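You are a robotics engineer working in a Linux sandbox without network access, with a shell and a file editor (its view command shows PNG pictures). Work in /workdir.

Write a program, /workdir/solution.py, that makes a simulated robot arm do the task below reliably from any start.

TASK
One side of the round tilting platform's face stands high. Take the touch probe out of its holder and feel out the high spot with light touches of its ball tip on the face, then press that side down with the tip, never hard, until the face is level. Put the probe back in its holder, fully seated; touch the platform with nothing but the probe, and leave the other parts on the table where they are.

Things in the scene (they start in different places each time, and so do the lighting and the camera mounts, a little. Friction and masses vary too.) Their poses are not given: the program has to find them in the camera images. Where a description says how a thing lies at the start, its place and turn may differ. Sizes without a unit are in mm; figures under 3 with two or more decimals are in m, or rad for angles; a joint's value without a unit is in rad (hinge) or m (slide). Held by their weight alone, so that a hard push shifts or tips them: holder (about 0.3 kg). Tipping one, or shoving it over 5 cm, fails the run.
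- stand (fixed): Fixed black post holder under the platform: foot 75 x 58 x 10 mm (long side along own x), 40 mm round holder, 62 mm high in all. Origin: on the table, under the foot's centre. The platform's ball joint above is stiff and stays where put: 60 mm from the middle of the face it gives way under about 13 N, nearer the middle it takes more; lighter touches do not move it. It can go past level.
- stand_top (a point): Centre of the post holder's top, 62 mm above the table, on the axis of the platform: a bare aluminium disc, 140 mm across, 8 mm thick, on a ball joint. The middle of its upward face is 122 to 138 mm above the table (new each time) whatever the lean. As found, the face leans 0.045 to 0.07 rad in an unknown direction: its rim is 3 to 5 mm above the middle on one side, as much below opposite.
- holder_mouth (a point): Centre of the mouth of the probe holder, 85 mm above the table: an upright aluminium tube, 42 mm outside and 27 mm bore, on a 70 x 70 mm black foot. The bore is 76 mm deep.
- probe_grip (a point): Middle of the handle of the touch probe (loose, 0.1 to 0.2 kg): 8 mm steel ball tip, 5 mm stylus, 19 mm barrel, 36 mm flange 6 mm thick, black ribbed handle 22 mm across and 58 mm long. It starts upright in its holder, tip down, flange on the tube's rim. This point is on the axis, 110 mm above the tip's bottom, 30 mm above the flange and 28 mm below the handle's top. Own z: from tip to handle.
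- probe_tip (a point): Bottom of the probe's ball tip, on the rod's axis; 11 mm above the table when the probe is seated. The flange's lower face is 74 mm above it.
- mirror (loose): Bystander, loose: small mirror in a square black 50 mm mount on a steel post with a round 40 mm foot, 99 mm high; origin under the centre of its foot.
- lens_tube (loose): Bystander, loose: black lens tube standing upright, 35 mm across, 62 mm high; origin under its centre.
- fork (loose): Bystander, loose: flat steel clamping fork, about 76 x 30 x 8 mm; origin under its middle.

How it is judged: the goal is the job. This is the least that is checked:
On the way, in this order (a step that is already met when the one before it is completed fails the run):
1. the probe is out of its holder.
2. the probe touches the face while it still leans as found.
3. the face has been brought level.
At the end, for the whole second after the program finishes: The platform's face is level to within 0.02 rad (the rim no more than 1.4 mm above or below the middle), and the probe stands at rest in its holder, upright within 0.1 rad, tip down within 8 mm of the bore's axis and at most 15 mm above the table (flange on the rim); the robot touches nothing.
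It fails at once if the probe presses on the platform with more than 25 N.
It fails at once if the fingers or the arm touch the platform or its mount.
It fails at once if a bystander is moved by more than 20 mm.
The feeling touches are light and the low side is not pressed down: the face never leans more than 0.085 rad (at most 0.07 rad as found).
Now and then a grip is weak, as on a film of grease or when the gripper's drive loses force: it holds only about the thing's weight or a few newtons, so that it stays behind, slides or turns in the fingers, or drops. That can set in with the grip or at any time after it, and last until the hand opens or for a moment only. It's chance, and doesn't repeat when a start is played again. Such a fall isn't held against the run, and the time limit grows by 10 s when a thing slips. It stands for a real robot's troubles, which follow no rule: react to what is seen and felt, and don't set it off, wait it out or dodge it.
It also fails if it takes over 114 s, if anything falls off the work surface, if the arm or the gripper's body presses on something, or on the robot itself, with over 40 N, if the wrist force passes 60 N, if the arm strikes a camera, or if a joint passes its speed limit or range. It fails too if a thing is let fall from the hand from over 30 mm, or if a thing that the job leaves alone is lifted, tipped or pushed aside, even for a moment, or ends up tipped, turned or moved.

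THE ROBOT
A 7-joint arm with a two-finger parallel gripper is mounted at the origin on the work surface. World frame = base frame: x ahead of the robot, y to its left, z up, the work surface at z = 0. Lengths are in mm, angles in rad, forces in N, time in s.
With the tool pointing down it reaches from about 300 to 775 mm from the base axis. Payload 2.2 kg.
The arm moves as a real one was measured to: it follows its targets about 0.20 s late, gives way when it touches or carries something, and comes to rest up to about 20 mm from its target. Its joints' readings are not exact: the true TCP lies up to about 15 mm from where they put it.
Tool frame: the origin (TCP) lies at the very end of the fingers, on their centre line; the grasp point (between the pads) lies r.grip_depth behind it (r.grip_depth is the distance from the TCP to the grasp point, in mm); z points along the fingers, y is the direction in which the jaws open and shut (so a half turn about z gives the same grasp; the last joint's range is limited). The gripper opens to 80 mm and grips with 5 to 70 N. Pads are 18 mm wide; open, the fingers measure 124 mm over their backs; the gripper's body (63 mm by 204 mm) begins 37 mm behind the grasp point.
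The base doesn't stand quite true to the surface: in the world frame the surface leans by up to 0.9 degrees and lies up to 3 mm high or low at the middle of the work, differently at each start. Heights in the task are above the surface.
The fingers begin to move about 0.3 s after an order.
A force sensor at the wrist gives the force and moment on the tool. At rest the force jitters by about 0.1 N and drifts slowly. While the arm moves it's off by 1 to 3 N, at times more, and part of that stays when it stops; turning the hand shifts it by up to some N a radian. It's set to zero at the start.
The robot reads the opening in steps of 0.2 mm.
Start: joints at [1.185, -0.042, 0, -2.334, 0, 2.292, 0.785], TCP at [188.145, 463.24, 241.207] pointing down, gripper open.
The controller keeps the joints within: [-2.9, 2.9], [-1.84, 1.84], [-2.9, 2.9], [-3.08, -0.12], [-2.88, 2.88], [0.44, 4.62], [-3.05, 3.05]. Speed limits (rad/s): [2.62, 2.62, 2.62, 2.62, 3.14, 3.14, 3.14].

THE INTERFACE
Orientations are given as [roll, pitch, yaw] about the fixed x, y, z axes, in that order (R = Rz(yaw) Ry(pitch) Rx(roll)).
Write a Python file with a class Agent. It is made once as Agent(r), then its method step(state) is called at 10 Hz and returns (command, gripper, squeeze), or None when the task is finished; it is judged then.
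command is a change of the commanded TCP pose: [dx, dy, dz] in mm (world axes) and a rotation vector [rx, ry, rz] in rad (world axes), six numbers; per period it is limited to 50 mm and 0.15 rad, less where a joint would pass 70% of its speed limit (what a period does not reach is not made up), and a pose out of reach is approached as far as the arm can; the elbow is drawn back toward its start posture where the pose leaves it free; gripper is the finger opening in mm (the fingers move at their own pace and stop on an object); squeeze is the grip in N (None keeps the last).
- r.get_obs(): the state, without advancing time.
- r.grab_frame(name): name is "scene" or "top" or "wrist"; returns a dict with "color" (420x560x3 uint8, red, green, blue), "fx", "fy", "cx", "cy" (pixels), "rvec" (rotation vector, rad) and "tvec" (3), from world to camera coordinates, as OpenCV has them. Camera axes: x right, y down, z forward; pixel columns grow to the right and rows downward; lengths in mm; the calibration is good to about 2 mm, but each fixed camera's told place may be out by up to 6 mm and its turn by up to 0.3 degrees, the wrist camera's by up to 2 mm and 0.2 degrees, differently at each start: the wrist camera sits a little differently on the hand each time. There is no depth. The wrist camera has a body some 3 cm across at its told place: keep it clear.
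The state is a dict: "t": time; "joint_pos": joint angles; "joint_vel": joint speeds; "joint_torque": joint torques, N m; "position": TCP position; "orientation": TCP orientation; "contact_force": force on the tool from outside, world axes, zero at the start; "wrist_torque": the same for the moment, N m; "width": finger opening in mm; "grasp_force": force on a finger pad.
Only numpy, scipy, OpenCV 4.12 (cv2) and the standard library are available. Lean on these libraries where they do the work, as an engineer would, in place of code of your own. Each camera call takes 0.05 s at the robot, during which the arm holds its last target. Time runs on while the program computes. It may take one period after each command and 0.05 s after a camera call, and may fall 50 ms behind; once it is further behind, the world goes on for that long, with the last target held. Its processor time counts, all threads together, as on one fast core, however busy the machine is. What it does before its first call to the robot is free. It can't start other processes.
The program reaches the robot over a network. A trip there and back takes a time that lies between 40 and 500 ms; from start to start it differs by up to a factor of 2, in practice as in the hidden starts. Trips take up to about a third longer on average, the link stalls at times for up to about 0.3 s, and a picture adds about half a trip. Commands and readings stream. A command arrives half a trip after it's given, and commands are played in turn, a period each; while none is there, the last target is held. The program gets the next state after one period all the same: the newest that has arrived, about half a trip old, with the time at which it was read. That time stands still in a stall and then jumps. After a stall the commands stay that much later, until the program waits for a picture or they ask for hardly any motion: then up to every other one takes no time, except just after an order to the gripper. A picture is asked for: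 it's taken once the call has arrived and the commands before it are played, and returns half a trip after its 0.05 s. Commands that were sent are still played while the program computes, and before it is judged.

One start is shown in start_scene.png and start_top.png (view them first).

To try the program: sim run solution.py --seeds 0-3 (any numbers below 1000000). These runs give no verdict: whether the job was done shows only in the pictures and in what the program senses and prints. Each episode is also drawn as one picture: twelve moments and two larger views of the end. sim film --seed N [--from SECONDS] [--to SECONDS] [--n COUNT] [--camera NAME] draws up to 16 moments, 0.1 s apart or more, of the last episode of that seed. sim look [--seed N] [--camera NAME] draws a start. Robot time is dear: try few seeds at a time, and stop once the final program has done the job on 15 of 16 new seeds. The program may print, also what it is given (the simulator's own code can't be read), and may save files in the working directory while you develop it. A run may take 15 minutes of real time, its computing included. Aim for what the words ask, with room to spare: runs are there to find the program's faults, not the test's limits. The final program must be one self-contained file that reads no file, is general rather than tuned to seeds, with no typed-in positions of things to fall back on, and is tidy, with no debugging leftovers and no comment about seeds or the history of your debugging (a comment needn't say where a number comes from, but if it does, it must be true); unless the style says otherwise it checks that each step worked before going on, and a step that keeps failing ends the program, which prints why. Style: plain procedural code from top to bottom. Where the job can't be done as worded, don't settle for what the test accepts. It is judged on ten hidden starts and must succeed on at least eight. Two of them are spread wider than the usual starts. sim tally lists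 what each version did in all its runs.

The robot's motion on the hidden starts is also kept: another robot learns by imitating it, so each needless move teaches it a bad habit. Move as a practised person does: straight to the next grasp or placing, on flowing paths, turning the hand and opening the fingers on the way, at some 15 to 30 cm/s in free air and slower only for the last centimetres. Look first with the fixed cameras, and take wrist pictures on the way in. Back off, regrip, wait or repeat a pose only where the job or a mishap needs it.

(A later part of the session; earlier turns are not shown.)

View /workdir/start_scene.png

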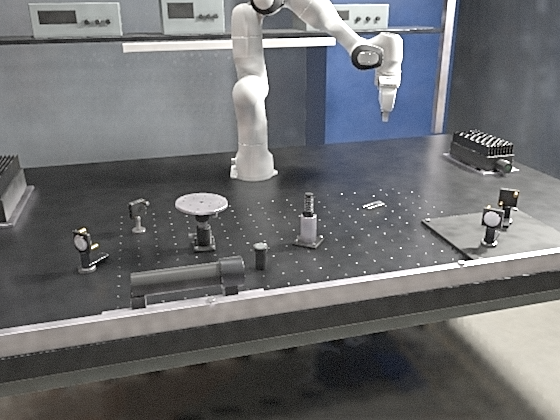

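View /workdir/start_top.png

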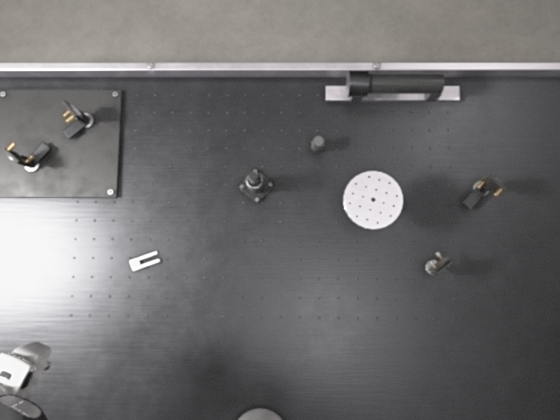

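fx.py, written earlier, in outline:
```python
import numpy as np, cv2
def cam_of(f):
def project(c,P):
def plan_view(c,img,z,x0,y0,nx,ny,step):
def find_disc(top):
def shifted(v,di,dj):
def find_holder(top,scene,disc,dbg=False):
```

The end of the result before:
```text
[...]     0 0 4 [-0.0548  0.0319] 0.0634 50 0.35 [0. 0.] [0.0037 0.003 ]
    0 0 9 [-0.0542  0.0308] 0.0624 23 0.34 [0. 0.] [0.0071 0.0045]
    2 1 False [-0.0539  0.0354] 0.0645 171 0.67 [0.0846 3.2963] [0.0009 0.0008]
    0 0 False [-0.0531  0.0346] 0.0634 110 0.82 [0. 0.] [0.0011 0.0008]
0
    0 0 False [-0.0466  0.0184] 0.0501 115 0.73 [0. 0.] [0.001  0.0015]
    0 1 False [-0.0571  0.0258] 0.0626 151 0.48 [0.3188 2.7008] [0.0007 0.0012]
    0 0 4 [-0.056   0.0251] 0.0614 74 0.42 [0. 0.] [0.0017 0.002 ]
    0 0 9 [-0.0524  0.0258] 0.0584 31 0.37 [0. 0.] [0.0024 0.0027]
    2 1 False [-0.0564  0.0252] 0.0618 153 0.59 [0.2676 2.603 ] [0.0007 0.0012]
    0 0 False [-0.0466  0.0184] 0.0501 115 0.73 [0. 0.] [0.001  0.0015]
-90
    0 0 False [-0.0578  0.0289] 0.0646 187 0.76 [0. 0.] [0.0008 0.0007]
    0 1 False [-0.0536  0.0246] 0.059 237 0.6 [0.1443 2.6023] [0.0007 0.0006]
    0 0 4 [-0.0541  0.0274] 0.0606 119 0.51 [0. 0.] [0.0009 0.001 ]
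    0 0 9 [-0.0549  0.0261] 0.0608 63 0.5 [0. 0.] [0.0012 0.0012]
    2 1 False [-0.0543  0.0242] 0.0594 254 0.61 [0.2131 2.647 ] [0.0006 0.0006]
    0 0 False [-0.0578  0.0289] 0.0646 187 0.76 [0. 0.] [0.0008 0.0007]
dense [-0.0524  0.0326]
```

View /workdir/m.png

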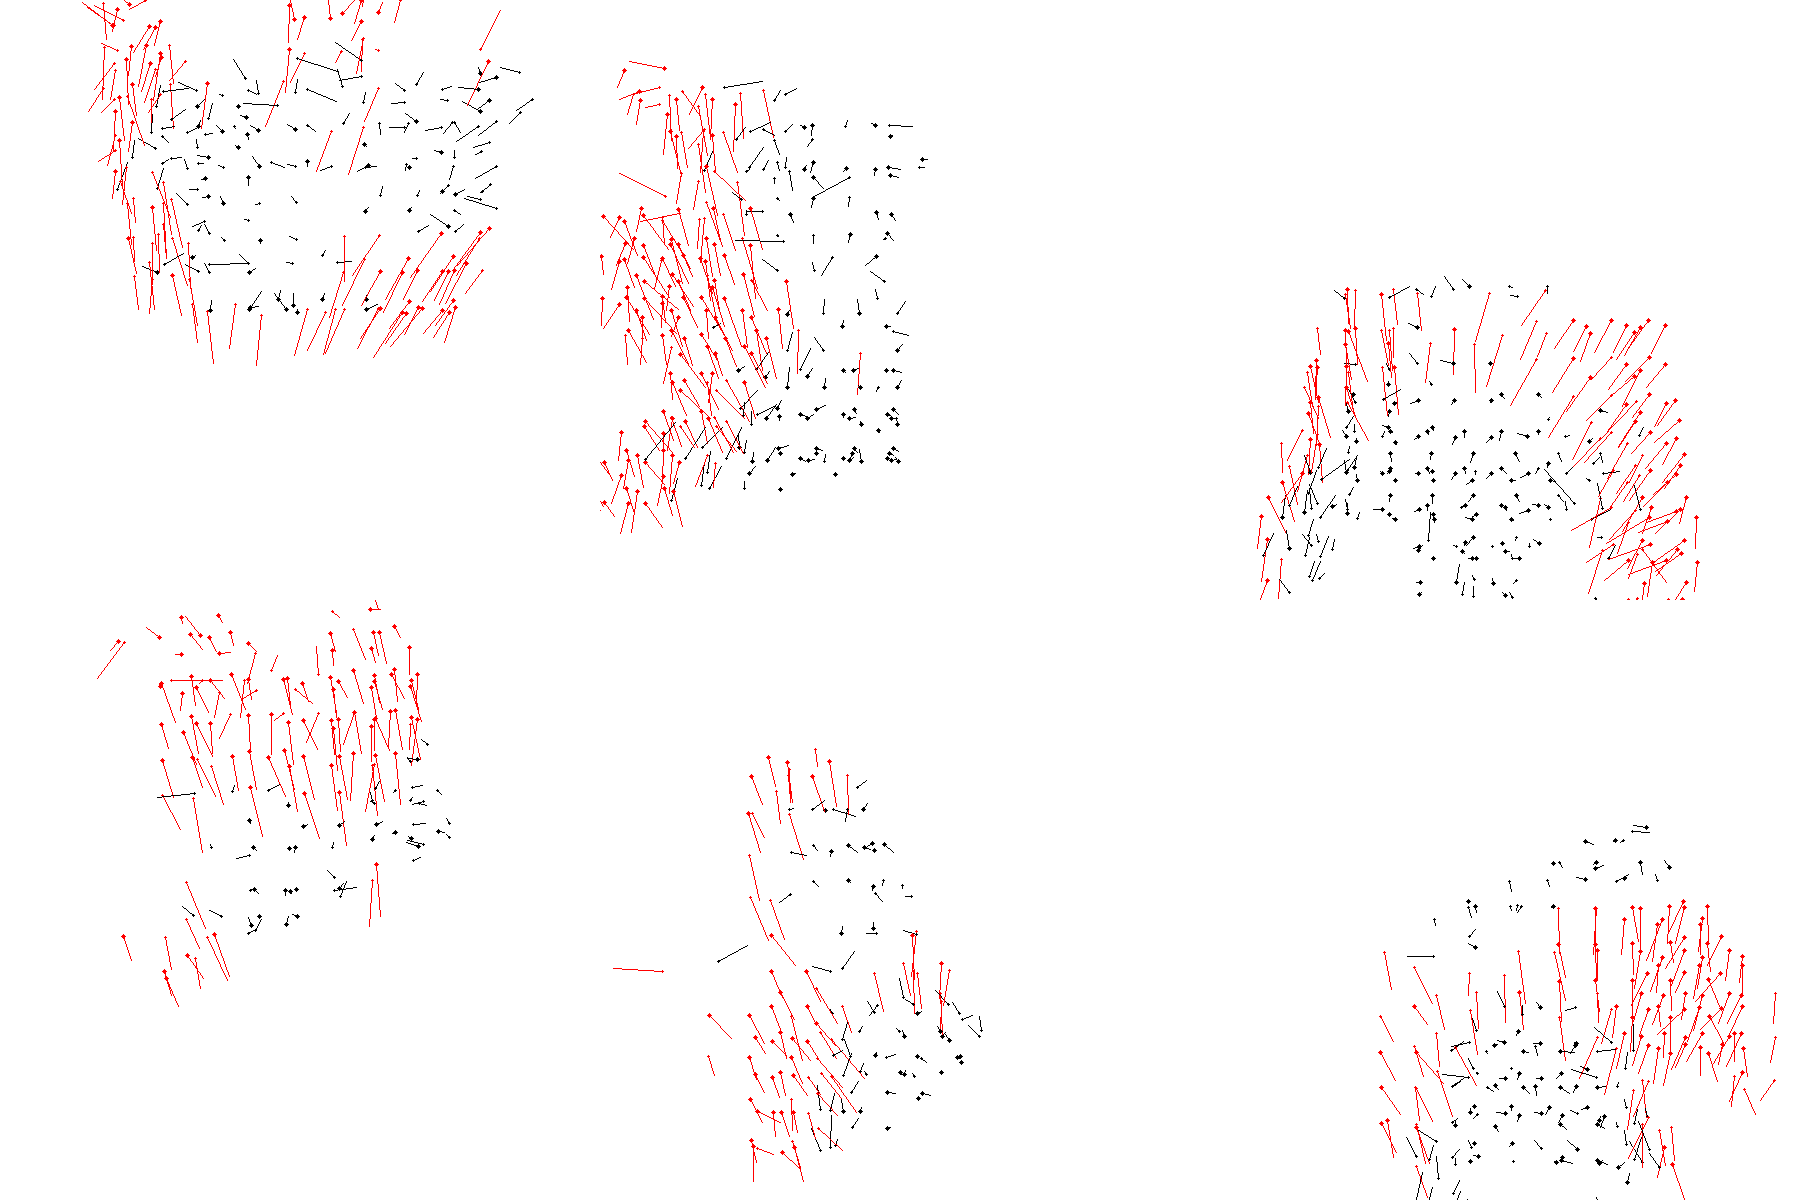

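```bash
cd /workdir; python3 - <<'E'
import pickle,glob,cv2,numpy as np
rows=[]
for f in sorted(glob.glob('data/ex2*')):
    fr=pickle.load(open(f,'rb'))[1]
    w=[x for x in fr if x[3] in('disc','touch','after','return')]
    rows.append(np.hstack([cv2.resize((255*(x[1]['color'][205:420,225:355,::-1]/255)**.6).astype(np.uint8),None,fx=3,fy=3,interpolation=cv2.INTER_CUBIC) for x in w[:2]+w[3:]]))
cv2.imwrite('m.png',np.vstack(rows))
from scipy.spatial.transform import Rotation as Rot
from fx import *
for x in w:
    c=cam_of(x[1]);R=Rot.from_euler('xyz',x[2]['orientation']);print(R.inv().apply(c['eye']-x[2]['position']),Rot.from_matrix(c['R']@R.as_matrix()).as_rotvec())
x=pickle.load(open(sorted(glob.glob('data/cap*'))[0],'rb'));c=cam_of(x['wrist']);R=Rot.from_euler('xyz',x['st']['orientation']);print(R.inv().apply(c['eye']-x['st']['position']),Rot.from_matrix(c['R']@R.as_matrix()).as_rotvec())
E
```

View /workdir/m.png

```text
[ 81.8761328   -0.18824927 -91.82003601] [ 0.30878781  0.3052772  -1.55353359]
[ 82.87292421  -2.99986358 -92.22373776] [ 0.30592077  0.30641777 -1.54982494]
[ 83.95465168  -2.28504959 -91.68948234] [ 0.30788075  0.30923289 -1.54909591]
[ 83.07759558  -2.7215507  -92.27610669] [ 0.30558482  0.30591764 -1.54937098]
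[ 83.17714893  -3.02638412 -92.26792629] [ 0.30557842  0.30572367 -1.54881317]
[ 80.25592783  -2.02609139 -88.02879818] [ 0.31521177  0.3120749  -1.54840718]
[ 83.05522186  -2.64839384 -92.22473668] [ 0.30560791  0.30605112 -1.54943916]
```

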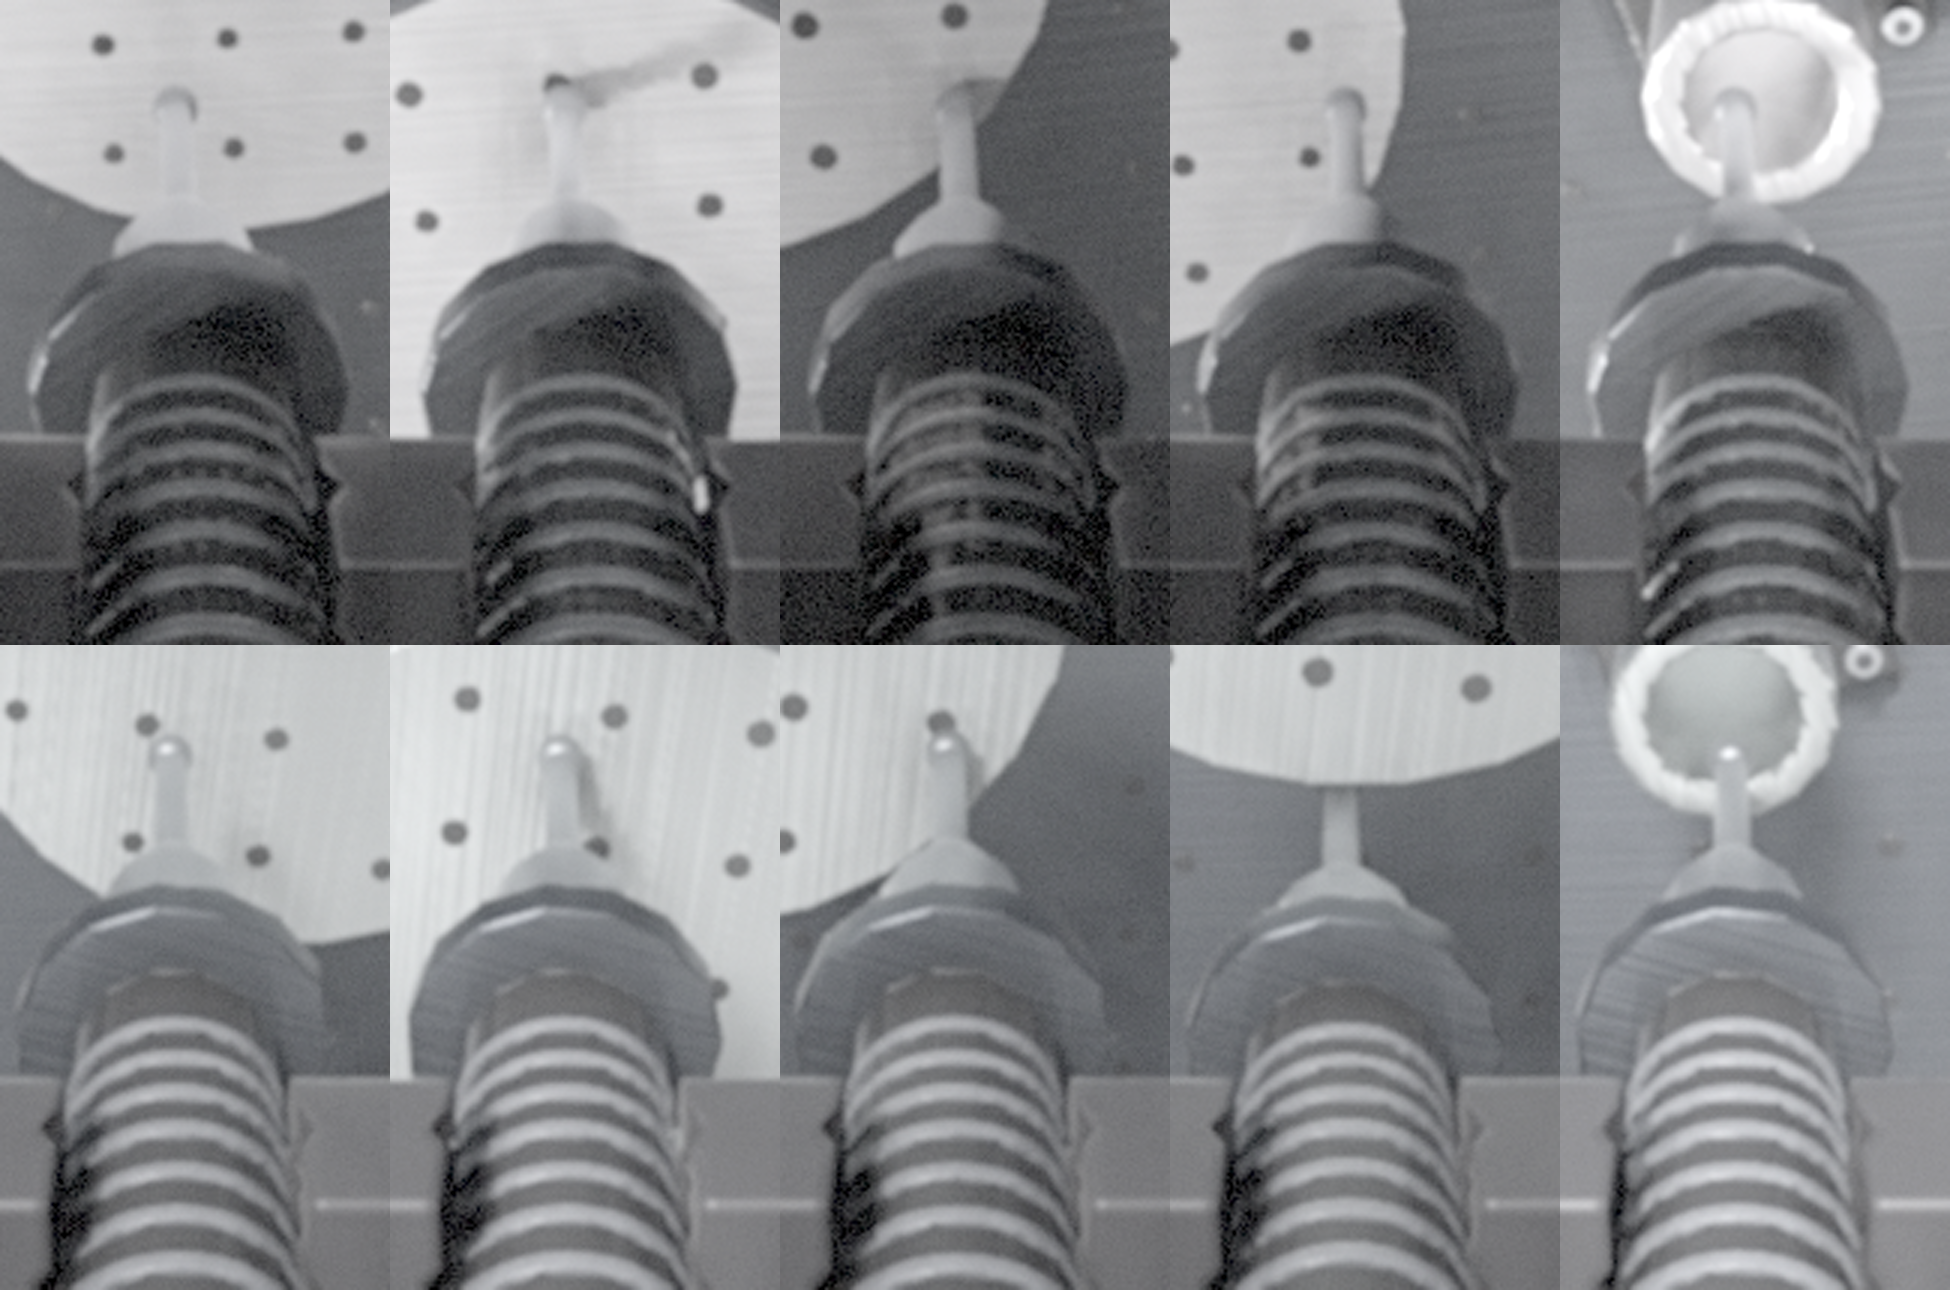

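```bash
cd /workdir; cat > solution.py <<'E'
"""Level the tilting platform with the touch probe, then put the probe back.

The fixed cameras find the holder and the platform. Three light touches give the face's lean.
The robot's own frame is not level, so the wrist camera supplies the datum: the face's middle
for the touch heights and the table's hole grid for what is level. Lengths in mm, angles in rad.
"""
from types import SimpleNamespace

import cv2
import numpy as np
from scipy.optimize import least_squares
from scipy.spatial.transform import Rotation as Rot

UP = np.array([0.0, 0.0, 1.0])

# The things
FACE_HEIGHT, FACE_PITCH, TABLE_PITCH = 130.0, 25.0, 50.0
MOUTH_HEIGHT = 85.0
FLANGE = 74.0                   # from the probe's tip to the flange's lower face
GRIP = 98.0                     # from the probe's tip to the TCP
TOUCH_RADIUS, PRESS_RADIUS = 52.0, 60.0
LEVEL = 0.008                   # lean that is accepted as level
GIVE = 0.11                     # mm/N that the tip seems to sink while the face stands still
OPENING, SQUEEZE = 46.0, 50.0

# The arm: geometry, and springs, friction and sag as fitted to its recorded motion
LINKS = [(0, 333, 0), (0, 0, -1), (0, 316, 1), (82.5, 0, 1), (-82.5, 384, -1), (0, 0, 1), (88, 0, 1)]
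TO_FLANGE, TO_TCP = 107.0, 219.2
START_JOINTS = np.array([1.185, -0.042, 0, -2.334, 0, 2.292, 0.785])
JOINT_SPRING = np.array([40, 30, 50, 25, 35, 25, 10.0])
FLANGE_SPRING = np.array([400, 400, 400, 15, 15, 15.0])
JOINT_FRICTION = np.array([0.67, 0.95, 0.52, 0.81, 0.8, 0.56, 0.34])
HAND_SAG, PROBE_WEIGHT = 3.8, 1.5
TO_SI = np.array([1e-3, 1e-3, 1e-3, 1, 1, 1])
IN_FLIGHT = 7                   # periods from giving a command to feeling its effect

S = SimpleNamespace()           # robot handle, newest state and what was last commanded


class Failure(Exception):
    """A step keeps failing; the text says why."""


# ---------------------------------------------------------------- pictures

def camera(frame):
    R = cv2.Rodrigues(np.asarray(frame["rvec"], float))[0]
    K = np.array([[frame["fx"], 0, frame["cx"]], [0, frame["fy"], frame["cy"]], [0, 0, 1]])
    gray = cv2.cvtColor(frame["color"], cv2.COLOR_RGB2GRAY).astype(np.float32)
    return SimpleNamespace(R=R, K=K, eye=-R.T @ np.ravel(frame["tvec"]), image=np.log(gray + 12))


def look(name):
    cam = camera(S.robot.grab_frame(name))
    S.state = S.robot.get_obs()
    return cam


def project(cam, points):
    q = (points - cam.eye) @ (cam.K @ cam.R).T
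    return q[..., :2] / q[..., 2:]


def in_picture(cam, points):
    px = project(cam, points)
    return np.all((px > 8) & (px < np.array(cam.image.shape[::-1]) - 8), axis=-1)


def sample(cam, image, points):
    return cv2.remap(image, project(cam, points).astype(np.float32), None, cv2.INTER_LINEAR,
                     borderMode=cv2.BORDER_REPLICATE)


def plan_view(cam, image, corner, shape, step):
    """The picture laid on the horizontal plane through corner: rows along x, columns along y."""
    H = cam.K @ cam.R @ np.column_stack([[0, step, 0], [step, 0, 0], corner - cam.eye])
    return cv2.warpPerspective(image, H, shape[::-1], flags=cv2.INTER_LINEAR | cv2.WARP_INVERSE_MAP,
                               borderMode=cv2.BORDER_REPLICATE)


def plan_points(cells, corner, step):
    return corner + np.pad(np.atleast_2d(cells) * step, ((0, 0), (0, 1)))


def peaks(score, spacing, least):
    """Local maxima as fractional (row, column), with their heights."""
    top = (score == cv2.dilate(score, np.ones((spacing, spacing), np.uint8))) & (score > least)
    i, j = np.array(np.nonzero(top[1:-1, 1:-1])) + 1
    mid = score[i, j]
    shift = [(b - a) / (2 * (2 * mid - a - b) + 1e-9)
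             for a, b in ((score[i - 1, j], score[i + 1, j]), (score[i, j - 1], score[i, j + 1]))]
    return np.column_stack([i + shift[0], j + shift[1]]), mid


def best_cell(score):
    return np.unravel_index(score.argmax(), score.shape)


def radii(half, step):
    return np.hypot(*np.mgrid[-half:half + 1, -half:half + 1]) * step


def unit_sum(kernel):
    return (kernel / kernel.sum()).astype(np.float32)


def thin_bright(image, size):
    shape = cv2.getStructuringElement(cv2.MORPH_ELLIPSE, (size, size))
    return np.minimum(cv2.morphologyEx(image, cv2.MORPH_TOPHAT, shape), 0.35)


def ring_kernel(r, inner, width, mask=1.0):
    """Responds to the holder's bright rim between a darker inside and outside."""
    rim, inside, outside = (unit_sum(mask * np.exp(-((r - at) / width) ** 2)) for at in (19.5, inner, 25))
    return rim - (inside + outside) / 2


# ---------------------------------------------------------------- fixed cameras

def find_platform(top):
    corner, step, half = np.array([150, -600, FACE_HEIGHT]), 2.5, 34
    view = plan_view(top, top.image, corner, (290, 480), step)
    score = cv2.matchTemplate(view, np.float32(radii(half, step) < 70), cv2.TM_CCOEFF_NORMED)
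    if score.max() < 0.6:
        raise Failure("the top camera does not show the platform")
    return plan_points(np.add(best_cell(score), half), corner, step)[0]


def find_holder(top, scene, platform):
    """Score places on the table by the foot's screws and the rim from above, and the tube from the side."""
    corner, shape, step = np.array([250, -520, 0.0]), (220, 400), 2.5
    places = plan_points(np.indices(shape).reshape(2, -1).T, corner, step).reshape(*shape, 3)
    bright = thin_bright(top.image, 7)
    screws = np.zeros(shape, np.float32)
    for turn in np.radians(np.arange(0, 90, 5)):
        a, b, c, d = (plan_view(top, bright, corner + [38 * np.cos(t), 38 * np.sin(t), 12], shape, step)
                      for t in turn + np.arange(4) * np.pi / 2)
        three_of_four = np.maximum(np.minimum(np.minimum(a, b), np.maximum(c, d)),
                                   np.minimum(np.minimum(c, d), np.maximum(a, b)))
        screws = np.maximum(screws, three_of_four)
    rim = cv2.filter2D(plan_view(top, bright, corner + MOUTH_HEIGHT * UP, shape, step), -1,
                       ring_kernel(radii(14, step), 14, 1.5))

    coarse = places[::2, ::2]
    side = np.cross(UP, coarse - scene.eye)
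    side /= np.linalg.norm(side, axis=-1, keepdims=True)
    soft = cv2.GaussianBlur(scene.image, (0, 0), 0.8)

    def shade(across, height):
        return sample(scene, soft, coarse + across * side + height * UP)

    edges = [np.median([shade(14 * s, z) - shade(28 * s, z) for z in (20, 40, 60)], axis=0) for s in (-1, 1)]
    tube = np.min(edges + [shade(0, 68) - shade(0, 85)], axis=0)
    tube = cv2.resize(cv2.dilate(tube, np.ones((9, 5), np.uint8)), shape[::-1])

    score = np.clip(screws / 0.25, 0, 1) + np.clip(rim / 0.12, 0, 1) + np.clip(tube / 0.3, 0, 1)
    score[np.linalg.norm((places - platform)[..., :2], axis=-1) < 100] = 0
    score = cv2.GaussianBlur(score, (0, 0), 0.7)
    if score.max() < 1.3:
        raise Failure("the fixed cameras do not show the holder")
    return places[best_cell(score)] + MOUTH_HEIGHT * UP


# ---------------------------------------------------------------- wrist camera
# A plane with a grid of holes is six numbers: a rotation vector, then the place of one hole.

def normal(plane):
    return Rot.from_rotvec(plane[:3]).apply(UP)


def slope(plane):
    n = normal(plane)
    return -n[:2] / n[2]


def height_at(plane, point):
    return plane[5] + slope(plane) @ (point[:2] - plane[3:5])


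def on_plane(plane, eyes, points):
    """Where the sight lines from eyes through points meet the plane, in its own coordinates."""
    R = Rot.from_rotvec(plane[:3]).as_matrix()
    eye, ray = (eyes - plane[3:6]) @ R, (points - eyes) @ R
    return eye[..., :2] - ray[:, :2] * (eye[..., 2] / ray[:, 2])[:, None]


def fit_grid(plane, eyes, points, pitch, gates, noise, glint):
    """Fit the plane so that the sighted holes fall on its grid; returns it and how many do.

    A hole that shows only as a glint on its edge is off centre; that offset is fitted too.
    """
    def spots(x):
        return on_plane(x, eyes, points) - np.outer(glint, x[6:])

    x = np.r_[plane, 0, 0]
    weight = np.broadcast_to(1 / noise, len(points))[:, None]
    for gate in gates:
        nodes = np.round(spots(x) / pitch) * pitch
        near = np.linalg.norm(spots(x) - nodes, axis=1) < gate
        if near.sum() < 6:
            return plane, 0
        x = least_squares(lambda x: np.r_[((spots(x) - nodes) * weight)[near].ravel(), x[6:]], x,
                          loss="soft_l1", x_scale=[0.01] * 3 + [1] * 5, ftol=1e-4, max_nfev=25).x
    return x[:6], int(near.sum())


def face_view(cam, middle):
    corner = middle - [100, 100, 0]
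    return plan_view(cam, cam.image, corner, (400, 400), 0.5), corner


def face_holes(cam, middle):
    """The small dark holes with even, bright metal all round."""
    view, corner = face_view(cam, middle)
    cells, _ = peaks(cv2.GaussianBlur(view, (0, 0), 6) - cv2.GaussianBlur(view, (0, 0), 3), 15, 0.05)
    points = plan_points(cells, corner, 0.5)
    points = points[in_picture(cam, points) & (np.linalg.norm(points - middle, axis=1) < 90)]
    if len(points) == 0:
        return points
    turns = np.arange(12) * np.pi / 6
    around = 5.5 * np.column_stack([np.cos(turns), np.sin(turns), 0 * turns])
    return points[np.ptp(sample(cam, cam.image, points[:, None] + around), axis=1) < 0.25]


def see_face(cam, guess):
    """The face's plane, centred on its middle, from a guess good to a few mm; None if unseen."""
    holes = face_holes(cam, guess[3:])
    reach = np.linalg.norm(holes - guess[3:], axis=1)
    holes = holes[(reach > 15) & (reach < 64)]
    face, count = fit_grid(guess, cam.eye, holes, FACE_PITCH, (7, 1.5, 0.4), 0.05, np.zeros(len(holes)))
    return face if count >= 7 else None


def first_see_face(cam, middle):
    """Find the face from a rough place: centre on the bright disc, then take the turn of its grid."""
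    view, corner = face_view(cam, middle)
    disc = np.float32(radii(38, 2.0) < 70)
    score = cv2.matchTemplate(cv2.resize(view, (100, 100), interpolation=cv2.INTER_AREA), disc,
                              cv2.TM_CCOEFF_NORMED)
    middle = plan_points(np.add(best_cell(score), 38.4), corner, 2.0)[0]
    holes = (face_holes(cam, middle) - middle) @ [1, 1j, 0]
    spans = np.subtract.outer(holes, holes)
    turn = np.angle(np.sum(spans[abs(abs(spans) - FACE_PITCH) < 4] ** 4)) / 4
    return see_face(cam, np.r_[0, 0, turn, middle])


def table_holes(cam, height):
    """Small dots on the table: their places, whether each is a glint, and their scatter in mm."""
    middle = cam.eye + cam.R[2] * (height - cam.eye[2]) / cam.R[2, 2]
    corner = middle - [260, 260, 0]
    view = cv2.GaussianBlur(plan_view(cam, cam.image, corner, (520, 520), 1.0), (0, 0), 0.6)
    r, wide = radii(7, 1.0), radii(15, 1.0)
    dot = np.clip(3.5 - r, 0, 1)
    contrast = cv2.filter2D(view, -1, unit_sum(dot) - unit_sum((1 - dot) * (r < 6.5)))
    clutter = np.sqrt(cv2.filter2D(contrast ** 2, -1, unit_sum((wide > 8) & (wide < 15))).clip(1e-6))
    cells, strength = peaks(abs(contrast), 15, 0.012)
    at = tuple(np.round(cells).astype(int).T)
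    points, clarity, glint = plan_points(cells, corner, 1.0), strength / clutter[at], contrast[at] > 0
    keep = in_picture(cam, points) & (clarity > 3.5) & (strength < 0.35)
    return points[keep], glint[keep], ((4 + 3 * glint) / np.minimum(clarity, 13))[keep]


def see_table(views, height):
    """The table's plane from (camera, table_holes) pairs; None if too few holes are seen."""
    eyes = np.vstack([np.tile(cam.eye, (len(holes[0]), 1)) for cam, holes in views])
    points, glint, noise = (np.concatenate(part) for part in zip(*(holes for _, holes in views)))
    first, seen = views[0][0].eye, views[0][1][0]
    if len(seen) < 10:
        return None
    middle = seen.mean(axis=0)
    warps = np.outer(np.arange(0.94, 1.061, 0.01), np.exp(-1j * np.arange(-0.05, 0.051, 0.01))).ravel()
    phase = np.outer(warps, (seen - middle) @ [1, 1j, 0]) * 2 * np.pi / TABLE_PITCH
    along_x, along_y = np.exp(1j * phase.real).sum(axis=1), np.exp(1j * phase.imag).sum(axis=1)
    k = np.argmax(abs(along_x) + abs(along_y))
    hole = complex(np.angle(along_x[k]), np.angle(along_y[k])) * TABLE_PITCH / (2 * np.pi) / warps[k]
    guess = np.r_[0, 0, -np.angle(warps[k]), first + (middle + [hole.real, hole.imag, 0] - first) * abs(warps[k])]
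    table, count = fit_grid(guess, eyes, points, TABLE_PITCH, (6, 4, 3, 2), noise, glint)
    good = count >= 12 and np.linalg.norm(slope(table)) < 0.07 and abs(table[5] - height) < 25
    return table if good else None


def anchored(cam, face_here, face):
    """The camera, with the joints' errors taken out by making the face appear where it first did."""
    turn = (Rot.from_rotvec(face[:3]) * Rot.from_rotvec(face_here[:3]).inv()).as_matrix()
    return SimpleNamespace(R=cam.R @ turn.T, K=cam.K, image=cam.image,
                           eye=face[3:] + turn @ (cam.eye - face_here[3:]))


def see_mouth(cam, guess, empty):
    """The centre of the holder's mouth at the guess's height, from the near side of its rim."""
    corner, step, half = guess - [60, 60, 0], 0.5, 56
    view = plan_view(cam, thin_bright(cam.image, 27 if empty else 13), corner, (240, 240), step)
    r = radii(half, step)
    toward = (cam.eye - guess)[:2] / np.linalg.norm((cam.eye - guess)[:2])
    near_side = np.tensordot(toward, np.mgrid[-half:half + 1, -half:half + 1] * step, 1) > -0.4 * r
    score = cv2.filter2D(view, -1, ring_kernel(r, 11 if empty else 15.5, 1.0, near_side),
                         borderType=cv2.BORDER_CONSTANT)
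    cells, strength = peaks(score, 15, 0.1)
    return plan_points(cells[strength.argmax()], corner, step)[0] if len(cells) else None


#INHAND
def see_probe(cam):
    return S.held
#END


# ---------------------------------------------------------------- motion

def kinematics(joints, reach):
    """Position, rotation and Jacobian (SI) of the point reach beyond the wrist along the tool."""
    T, origins, axes = np.eye(4), [], []
    for (a, d, twist), angle in zip(LINKS, joints):
        flat, c, s = 1 - abs(twist), np.cos(angle), np.sin(angle)
        T = T @ np.array([[c, -s, 0, a], [s * flat, c * flat, -twist, -d * twist],
                          [s * twist, c * twist, flat, d * flat], [0, 0, 0, 1]])
        origins.append(T[:3, 3])
        axes.append(T[:3, 2])
    point = T[:3, 3] + reach * T[:3, 2]
    jacobian = np.vstack([np.cross(axes, point - origins).T / 1000, np.transpose(axes)])
    return point, Rot.from_matrix(T[:3, :3]) * Rot.from_euler("z", -np.pi / 4), jacobian


def hand_pose():
    return np.array(S.state["position"], float), Rot.from_euler("xyz", S.state["orientation"])


def force_up():
    return S.state["contact_force"][2]


def tick(position, rotation=None):
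    """Command one period, leading the wanted pose by as much as friction and sag hold the arm back."""
    rotation = S.rotation if rotation is None else rotation
    point, turn, J = kinematics(S.joints, TO_TCP)
    inverse = np.linalg.pinv(J)
    motion = inverse @ (np.r_[position - point, (rotation * turn.inv()).as_rotvec()] * TO_SI)
    motion += 0.06 * (np.eye(7) - inverse @ J) @ (START_JOINTS - S.joints)
    S.joints = S.joints + motion
    S.sliding = np.clip(S.sliding + np.clip(motion / 0.001, -0.7, 0.7), -1, 1)
    Jf = kinematics(S.joints, TO_FLANGE)[2]
    S.compliance = J @ np.linalg.inv(np.diag(JOINT_SPRING) + Jf.T @ np.diag(FLANGE_SPRING) @ Jf)
    lead = S.compliance @ (JOINT_FRICTION * S.sliding + Jf[2] * (HAND_SAG + S.load)) / TO_SI
    target = position + lead[:3], Rot.from_rotvec(lead[3:]) * rotation
    command = np.r_[target[0] - S.target[0], (target[1] * S.target[1].inv()).as_rotvec()]
    S.target, S.position, S.rotation = target, position, rotation
    yield command, S.opening, S.squeeze


def hold(periods):
    for _ in range(periods):
        yield from tick(S.position)


def move(*points, rotation=None, speed=280.0, overlap=0.45, until=None):
    """Flow through the points, rounding the corners. Returns False if until() cut the move short."""
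    start, first = S.position, S.rotation
    turn = np.zeros(3) if rotation is None else (rotation * first.inv()).as_rotvec()
    legs = np.diff([start, *points], axis=0)
    length = np.linalg.norm(legs, axis=1)
    times = np.maximum(1.4 * length / speed, np.sqrt(length / 130)) + 0.01
    times *= max(1.0, 2.0 * np.linalg.norm(turn) / times.sum())
    begins = np.r_[0, np.cumsum(times[:-1] - overlap * np.minimum(times[:-1], times[1:]))]
    total = np.max(begins + times)
    for t in np.linspace(0, total, int(np.ceil(total * 10)) + 1)[1:]:
        u = np.clip(np.r_[(t - begins) / times, t / (0.85 * total)], 0, 1)
        u = u * u * (3 - 2 * u)
        yield from tick(start + u[:-1] @ legs, Rot.from_rotvec(u[-1] * turn) * first)
        if until is not None and until():
            return False
    return True


def pointing_down(vertical):
    return Rot.align_vectors([vertical], [UP])[0] * Rot.from_euler("xyz", [np.pi, 0, S.yaw])


def feel_down(depth, step=0.6):
    """Creep down until the upward force rises. Returns the force before that, or None if it never does."""
    forces = []
    for _ in range(int(depth / step) + IN_FLIGHT):
        yield from tick(S.position - step * UP)
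        forces.append(force_up())
        free = np.median(forces[-12:-2]) if len(forces) > 5 else S.hanging + 1.5
        if len(forces) > 1 and forces[-1] > free + 1.2 and forces[-2] > free + 0.6:
            return free if len(forces) > 5 else S.hanging
    return None


# ---------------------------------------------------------------- the probe in the hand

def tip_now():
    position, rotation = hand_pose()
    return position + rotation.apply(S.held.tip)


def tip_in(cam):
    """The tip's place at the moment of a wrist picture."""
    return cam.eye + (S.mount.R @ (S.held.tip - S.mount.eye)) @ cam.R


def move_tip(*points, **options):
    """Move the tip through the points, with the probe upright."""
    rotation = pointing_down(S.vertical) * Rot.from_rotvec([0, -S.held.pitch, 0])
    return (yield from move(*(p - rotation.apply(S.held.tip) for p in points), rotation=rotation, **options))


def tip_target():
    return S.position + S.rotation.apply(S.held.tip)


def hand_empty():
    return S.state["width"] < 12


# ---------------------------------------------------------------- the steps

def locate_holder(rough):
    """Come in over the holder and see its mouth and the table under it."""
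    S.opening = OPENING
    for height in (125, 150, 100):
        yield from move(rough + height * UP, rotation=pointing_down(UP))
        cam = look("wrist")
        floor = rough[2] - MOUTH_HEIGHT
        table = see_table([(cam, table_holes(cam, floor))], floor)
        if table is not None:
            mouth = see_mouth(cam, np.r_[rough[:2], height_at(table, rough) + MOUTH_HEIGHT], empty=False)
            if mouth is not None:
                return mouth, table
    raise Failure("the wrist camera does not show the holder and the table")


def grasp(mouth):
    """Come down over the handle and close on it."""
    place = mouth + (GRIP - FLANGE) * S.vertical
    S.opening, S.load = OPENING, 0.0
    if np.linalg.norm((S.position - place)[:2]) > 4:
        yield from move(place + 55 * S.vertical, place, rotation=pointing_down(S.vertical), speed=130)
    else:
        yield from move(place, rotation=pointing_down(S.vertical), speed=130)
    yield from hold(1)
    S.opening, S.squeeze = 0.0, SQUEEZE
    for _ in range(20):
        yield from hold(1)
        if S.state["grasp_force"] > 3 or hand_empty():
            break
    cam = look("wrist")
    position, rotation = hand_pose()
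    S.mount = SimpleNamespace(R=cam.R @ rotation.as_matrix(), K=cam.K, eye=rotation.inv().apply(cam.eye - position))
    S.held = SimpleNamespace(tip=rotation.inv().apply(mouth - FLANGE * S.vertical - position), pitch=0.0)
    print("grasp", position - place, S.held.tip, S.state["width"], S.state["contact_force"])
    return 17 < S.state["width"] < 26


def on_face(face, offset):
    return face[3:] + np.r_[offset, slope(face) @ offset]


def touch(point):
    """Hop over to the point and touch it lightly. Returns the force read in free air."""
    here = tip_target()
    over = [point + 12 * UP, point + 4 * UP]
    if here[2] < point[2] + 12:
        over.insert(0, here + 14 * UP)
    yield from move_tip(*over, speed=200, overlap=0.7)
    return (yield from feel_down(18))


def feel_face(face, floor, first_view, offsets):
    """Touch the face at the offsets. Returns its lean to the table, the table's slope and a datum."""
    views, touches = [first_view], []
    for offset in offsets:
        free = yield from touch(on_face(face, offset) + S.shortfall * UP)
        cam = look("wrist")
        here = see_face(cam, face)
        cam = anchored(cam, here, face)
        touches.append(tip_in(cam) + GIVE * (force_up() - free) * UP - face[3:])
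        print("touch", round(S.state["t"], 1), touches[-1], offset, round(force_up() - free, 1))
        S.shortfall = touches[-1][2] - slope(face) @ touches[-1][:2]
        views.append((cam, table_holes(cam, floor)))
    table = see_table(views, floor)
    touches = np.array(touches)
    felt = np.linalg.solve(np.column_stack([touches[:, :2], np.ones(3)]), touches[:, 2])[:2]
    print("felt", felt, "seen", slope(face), "table", slope(table), "lean", felt - slope(table), np.linalg.norm(felt - slope(table)))
    return felt - slope(table), slope(table)


def press(face, lean, level):
    """Press the high side down until it is level. Returns the face as last seen."""
    high = lean / np.linalg.norm(lean)
    free = yield from touch(on_face(face, PRESS_RADIUS * high) + S.shortfall * UP)
    left, yielding = PRESS_RADIUS * np.linalg.norm(lean), False
    yield from move(S.position - 7 * UP, speed=20)
    for _ in range(6):
        start = tip_now()[2] + GIVE * force_up()
        if yielding:
            yield from move(S.position - left * UP, speed=5)
        else:
            step = np.clip(left / 11, 0.12, 0.4)
            for _ in range(int(25 / step)):
                yield from tick(S.position - step * UP)
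                sunk = start - tip_now()[2] - GIVE * force_up()
                if sunk > max(0.9 * left - IN_FLIGHT * step, 0.3) or force_up() - free > 19:
                    break
        yield from hold(3)
        cam = look("wrist")
        face = see_face(cam, face)
        now = PRESS_RADIUS * (slope(face) - level) @ high
        print("press", round(S.state["t"], 1), round(force_up() - free, 1), slope(face) - level, tip_in(cam) - face[3:])
        yielding, left = left - now > 0.3 or yielding, now
        if left < 0.2:
            break
    return face


def put_back(mouth):
    """Carry the probe to the holder, seat it and let go."""
    here = tip_target()
    yield from move_tip(here + 35 * UP, np.r_[mouth[:2], here[2] + 25], mouth + 22 * S.vertical)
    yield from hold(2)
    cam = look("wrist")
    seen = see_mouth(cam, mouth, empty=True)
    print("mouth", seen - mouth, tip_now() - tip_target())
    mouth = seen
    yield from move_tip(mouth + 5 * S.vertical, mouth - (FLANGE - 6) * S.vertical, speed=80, overlap=0.8)
    yield from feel_down(15, step=0.8)
    print("seat", tip_now() - mouth, S.state["contact_force"])
    S.opening, S.load = OPENING, 0.0
    for _ in range(20):
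        yield from hold(1)
        if S.state["width"] > 28:
            break
    yield from move(S.position + 70 * UP)


def job():
    top, scene = look("top"), look("scene")
    platform = find_platform(top)
    holder = find_holder(top, scene, platform)
    S.yaw = np.angle((platform + holder) @ [1, 1j, 0])

    mouth, table = yield from locate_holder(holder)
    S.vertical, floor = normal(table), mouth[2] - MOUTH_HEIGHT
    platform += mouth - holder
    turns = S.yaw + np.array([1.1, np.pi, -1.1]) * np.sign(np.cross(platform, holder)[2])
    offsets = TOUCH_RADIUS * np.column_stack([np.cos(turns), np.sin(turns)])

    yield from grasp(mouth)
    S.load = PROBE_WEIGHT
    hover = platform + np.r_[offsets[0], 55]
    yield from move_tip(np.r_[mouth[:2], hover[2] - 10], hover)
    yield from hold(1)
    cam = look("wrist")
    S.hanging, S.shortfall = force_up(), 0.0
    face = first_see_face(cam, platform)
    lean, level = yield from feel_face(face, floor, (cam, table_holes(cam, floor)), offsets)
    face = yield from press(face, lean, level)
    yield from put_back(mouth)


class Agent:
    def __init__(self, r):
        S.robot, S.joints, S.sliding = r, START_JOINTS, np.zeros(7)
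        S.position, S.rotation, _ = kinematics(START_JOINTS, TO_TCP)
        S.target = S.position, S.rotation
        S.opening, S.squeeze, S.load = OPENING, SQUEEZE, 0.0
        self.script = job()

    def step(self, state):
        S.state = state
        try:
            return next(self.script, None)
        except Failure as failure:
            print("Stopped:", failure)
            return None
E
cat > devtail.py <<'E'

import pickle,time,traceback
np.set_printoptions(precision=4,suppress=True,linewidth=160)
_Agent=Agent;_look=look;FR=[]
import sys
def look(name):
    f=S.robot.grab_frame(name);S.state=S.robot.get_obs();FR.append((name,f,S.state,sys._getframe(1).f_code.co_name));return camera(f)
class Agent(_Agent):
    log=[]
    def step(s,st):
        try: c=_Agent.step(s,st)
        except Exception: print(traceback.format_exc());c=None
        s.log.append((st,S.position.copy(),np.r_[S.target[0],0,0,0]))
        if c is None:
            for n in ('wrist','scene','top'): look(n)
            fn='/workdir/data/run_%d.pkl'%(time.time_ns()//1000000%10**9);print(fn[9:]);pickle.dump((s.log,FR,None),open(fn,'wb'))
        return c
E
cat > go.sh <<'E'
cat solution.py devtail.py $2 > dev.py; sim run dev.py --seeds $1 | grep -v 'drawn\|printed:' | sed 's/  peaks (forces.*limit):/  peaks/'
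E
sh go.sh 2-5
```

```text
seed 2: ran (41.93 s, 0.42 s of it while the program computed)
  peaks {'wrist_N': 13.76, 'joint_speed': 0.22}
    grasp [-1.7693  0.704  -1.0059] [ 2.3455  0.8107 97.0162] 21.112000000000002 [-0.1391 -0.0257  0.1391]
    touch 14.1 [ 20.7574 -46.1505  -2.1195] [ 19.439  -48.2299] 2.7
    touch 17.3 [-50.3574   4.219    1.0253] [-51.8003   4.5528] 3.0
    touch 19.9 [25.7507 41.9534  1.887 ] [27.5539 44.0997] 1.3
    felt [-0.0115  0.0461] seen [-0.014   0.0466] table [ 0.0197 -0.0037] lean [-0.0313  0.0499] 0.05886478371535663
    press 28.9 13.9 [-0.0075  0.0251] [-25.6385  50.0133  -0.6617]
    press 30.2 13.9 [0.0046 0.0081] [-25.7773  49.9572  -1.8542]
    press 31.4 13.6 [0.0082 0.0012] [-25.8654  49.9477  -2.2683]
    mouth [0.0887 0.2551 0.    ] [-2.7791 -0.5758 -0.1054]
    seat [ -1.3845  -0.7384 -74.2051] [-0.4462  0.1064  0.3473]
    data/run_218364617.pkl
seed 3: ran (38.27 s, 0.44 s of it while the program computed)
  peaks {'wrist_N': 16.38, 'joint_speed': 0.19}
    grasp [ 0.0434  0.9858 -1.026 ] [ 0.5443  1.4734 96.9623] 21.112000000000002 [-0.4868 -0.2607  0.5323]
    touch 12.3 [33.4033 41.1084  0.1858] [31.1688 41.6234] 2.8
    touch 15.6 [-48.3565   9.7453   1.3529] [-51.2331   8.8976] 3.1
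    touch 18.6 [ 16.9603 -48.7128  -1.4257] [ 15.3095 -49.6953] 2.5
    felt [-0.0228  0.0221] seen [-0.0221  0.0206] table [ 0.033  -0.0073] lean [-0.0558  0.0294] 0.0630546527190685
    press 28.0 16.9 [ 0.0005 -0.003 ] [-41.3574  22.8764  -3.0824]
    mouth [-0.0783 -0.3356  0.    ] [-1.0125  3.2753 -1.2781]
    seat [  2.9472   1.5753 -73.9548] [-0.2213  0.0092  0.2375]
    data/run_218354395.pkl
seed 4: ran (40.46 s, 0.45 s of it while the program computed)
  peaks {'wrist_N': 13.82, 'joint_speed': 0.24}
    grasp [-1.704   1.1206 -1.051 ] [ 2.4071  0.9148 96.9717] 21.112000000000002 [0.2554 0.9535 0.0644]
    touch 13.7 [ 13.6472 -50.1161  -1.1902] [ 11.9389 -50.6109] 2.4
    touch 16.6 [-49.1078  12.2866   2.709 ] [-50.5202  12.3169] 2.5
    touch 19.8 [33.2708 37.6591 -0.1772] [33.8927 39.4371] 2.3
    felt [-0.0414  0.0208] seen [-0.0398  0.026 ] table [ 0.0126 -0.0156] lean [-0.054   0.0364] 0.0651504887561807
    press 28.4 14.3 [-0.0156  0.0209] [-43.7027  31.9155  -0.6552]
    press 29.6 14.3 [0.0039 0.005 ] [-43.659   31.8233  -2.1353]
    mouth [0.112  0.1152 0.    ] [-3.8287  0.9269 -0.9377]
    seat [ -1.9993  -1.3563 -74.1601] [-0.3768  0.7505 -0.043 ]
    data/run_218360958.pkl
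seed 5: ran (38.18 s, 0.46 s of it while the program computed)
  peaks {'wrist_N': 16.25, 'joint_speed': 0.18}
    grasp [-2.103   0.0467 -1.6954] [ 2.5842 -0.4466 96.3265] 21.112000000000002 [ 0.4062 -0.0427 -0.4957]
    touch 11.4 [36.5891 36.6346  0.8928] [35.0558 38.4069] 1.7
    touch 13.8 [-45.3868  16.2344   2.152 ] [-50.1297  13.8208] 1.9
    touch 17.2 [  9.9599 -49.8651  -2.3104] [ 10.4214 -50.945 ] 3.8
    felt [-0.0266  0.0452] seen [-0.0265  0.0486] table [ 0.0084 -0.0086] lean [-0.035   0.0538] 0.06423067714068006
    press 27.4 16.9 [-0.0066  0.0173] [-21.8239  44.3023  -0.9776]
    press 28.4 16.6 [ 0.0222 -0.0231] [-21.7     44.1231  -3.4177]
    mouth [-0.0444  0.0913  0.    ] [-4.4328  2.45   -1.4012]
    seat [ -0.6485  -0.798  -74.461 ] [0.3983 0.1399 0.6474]
    data/run_218358315.pkl
4 run
```

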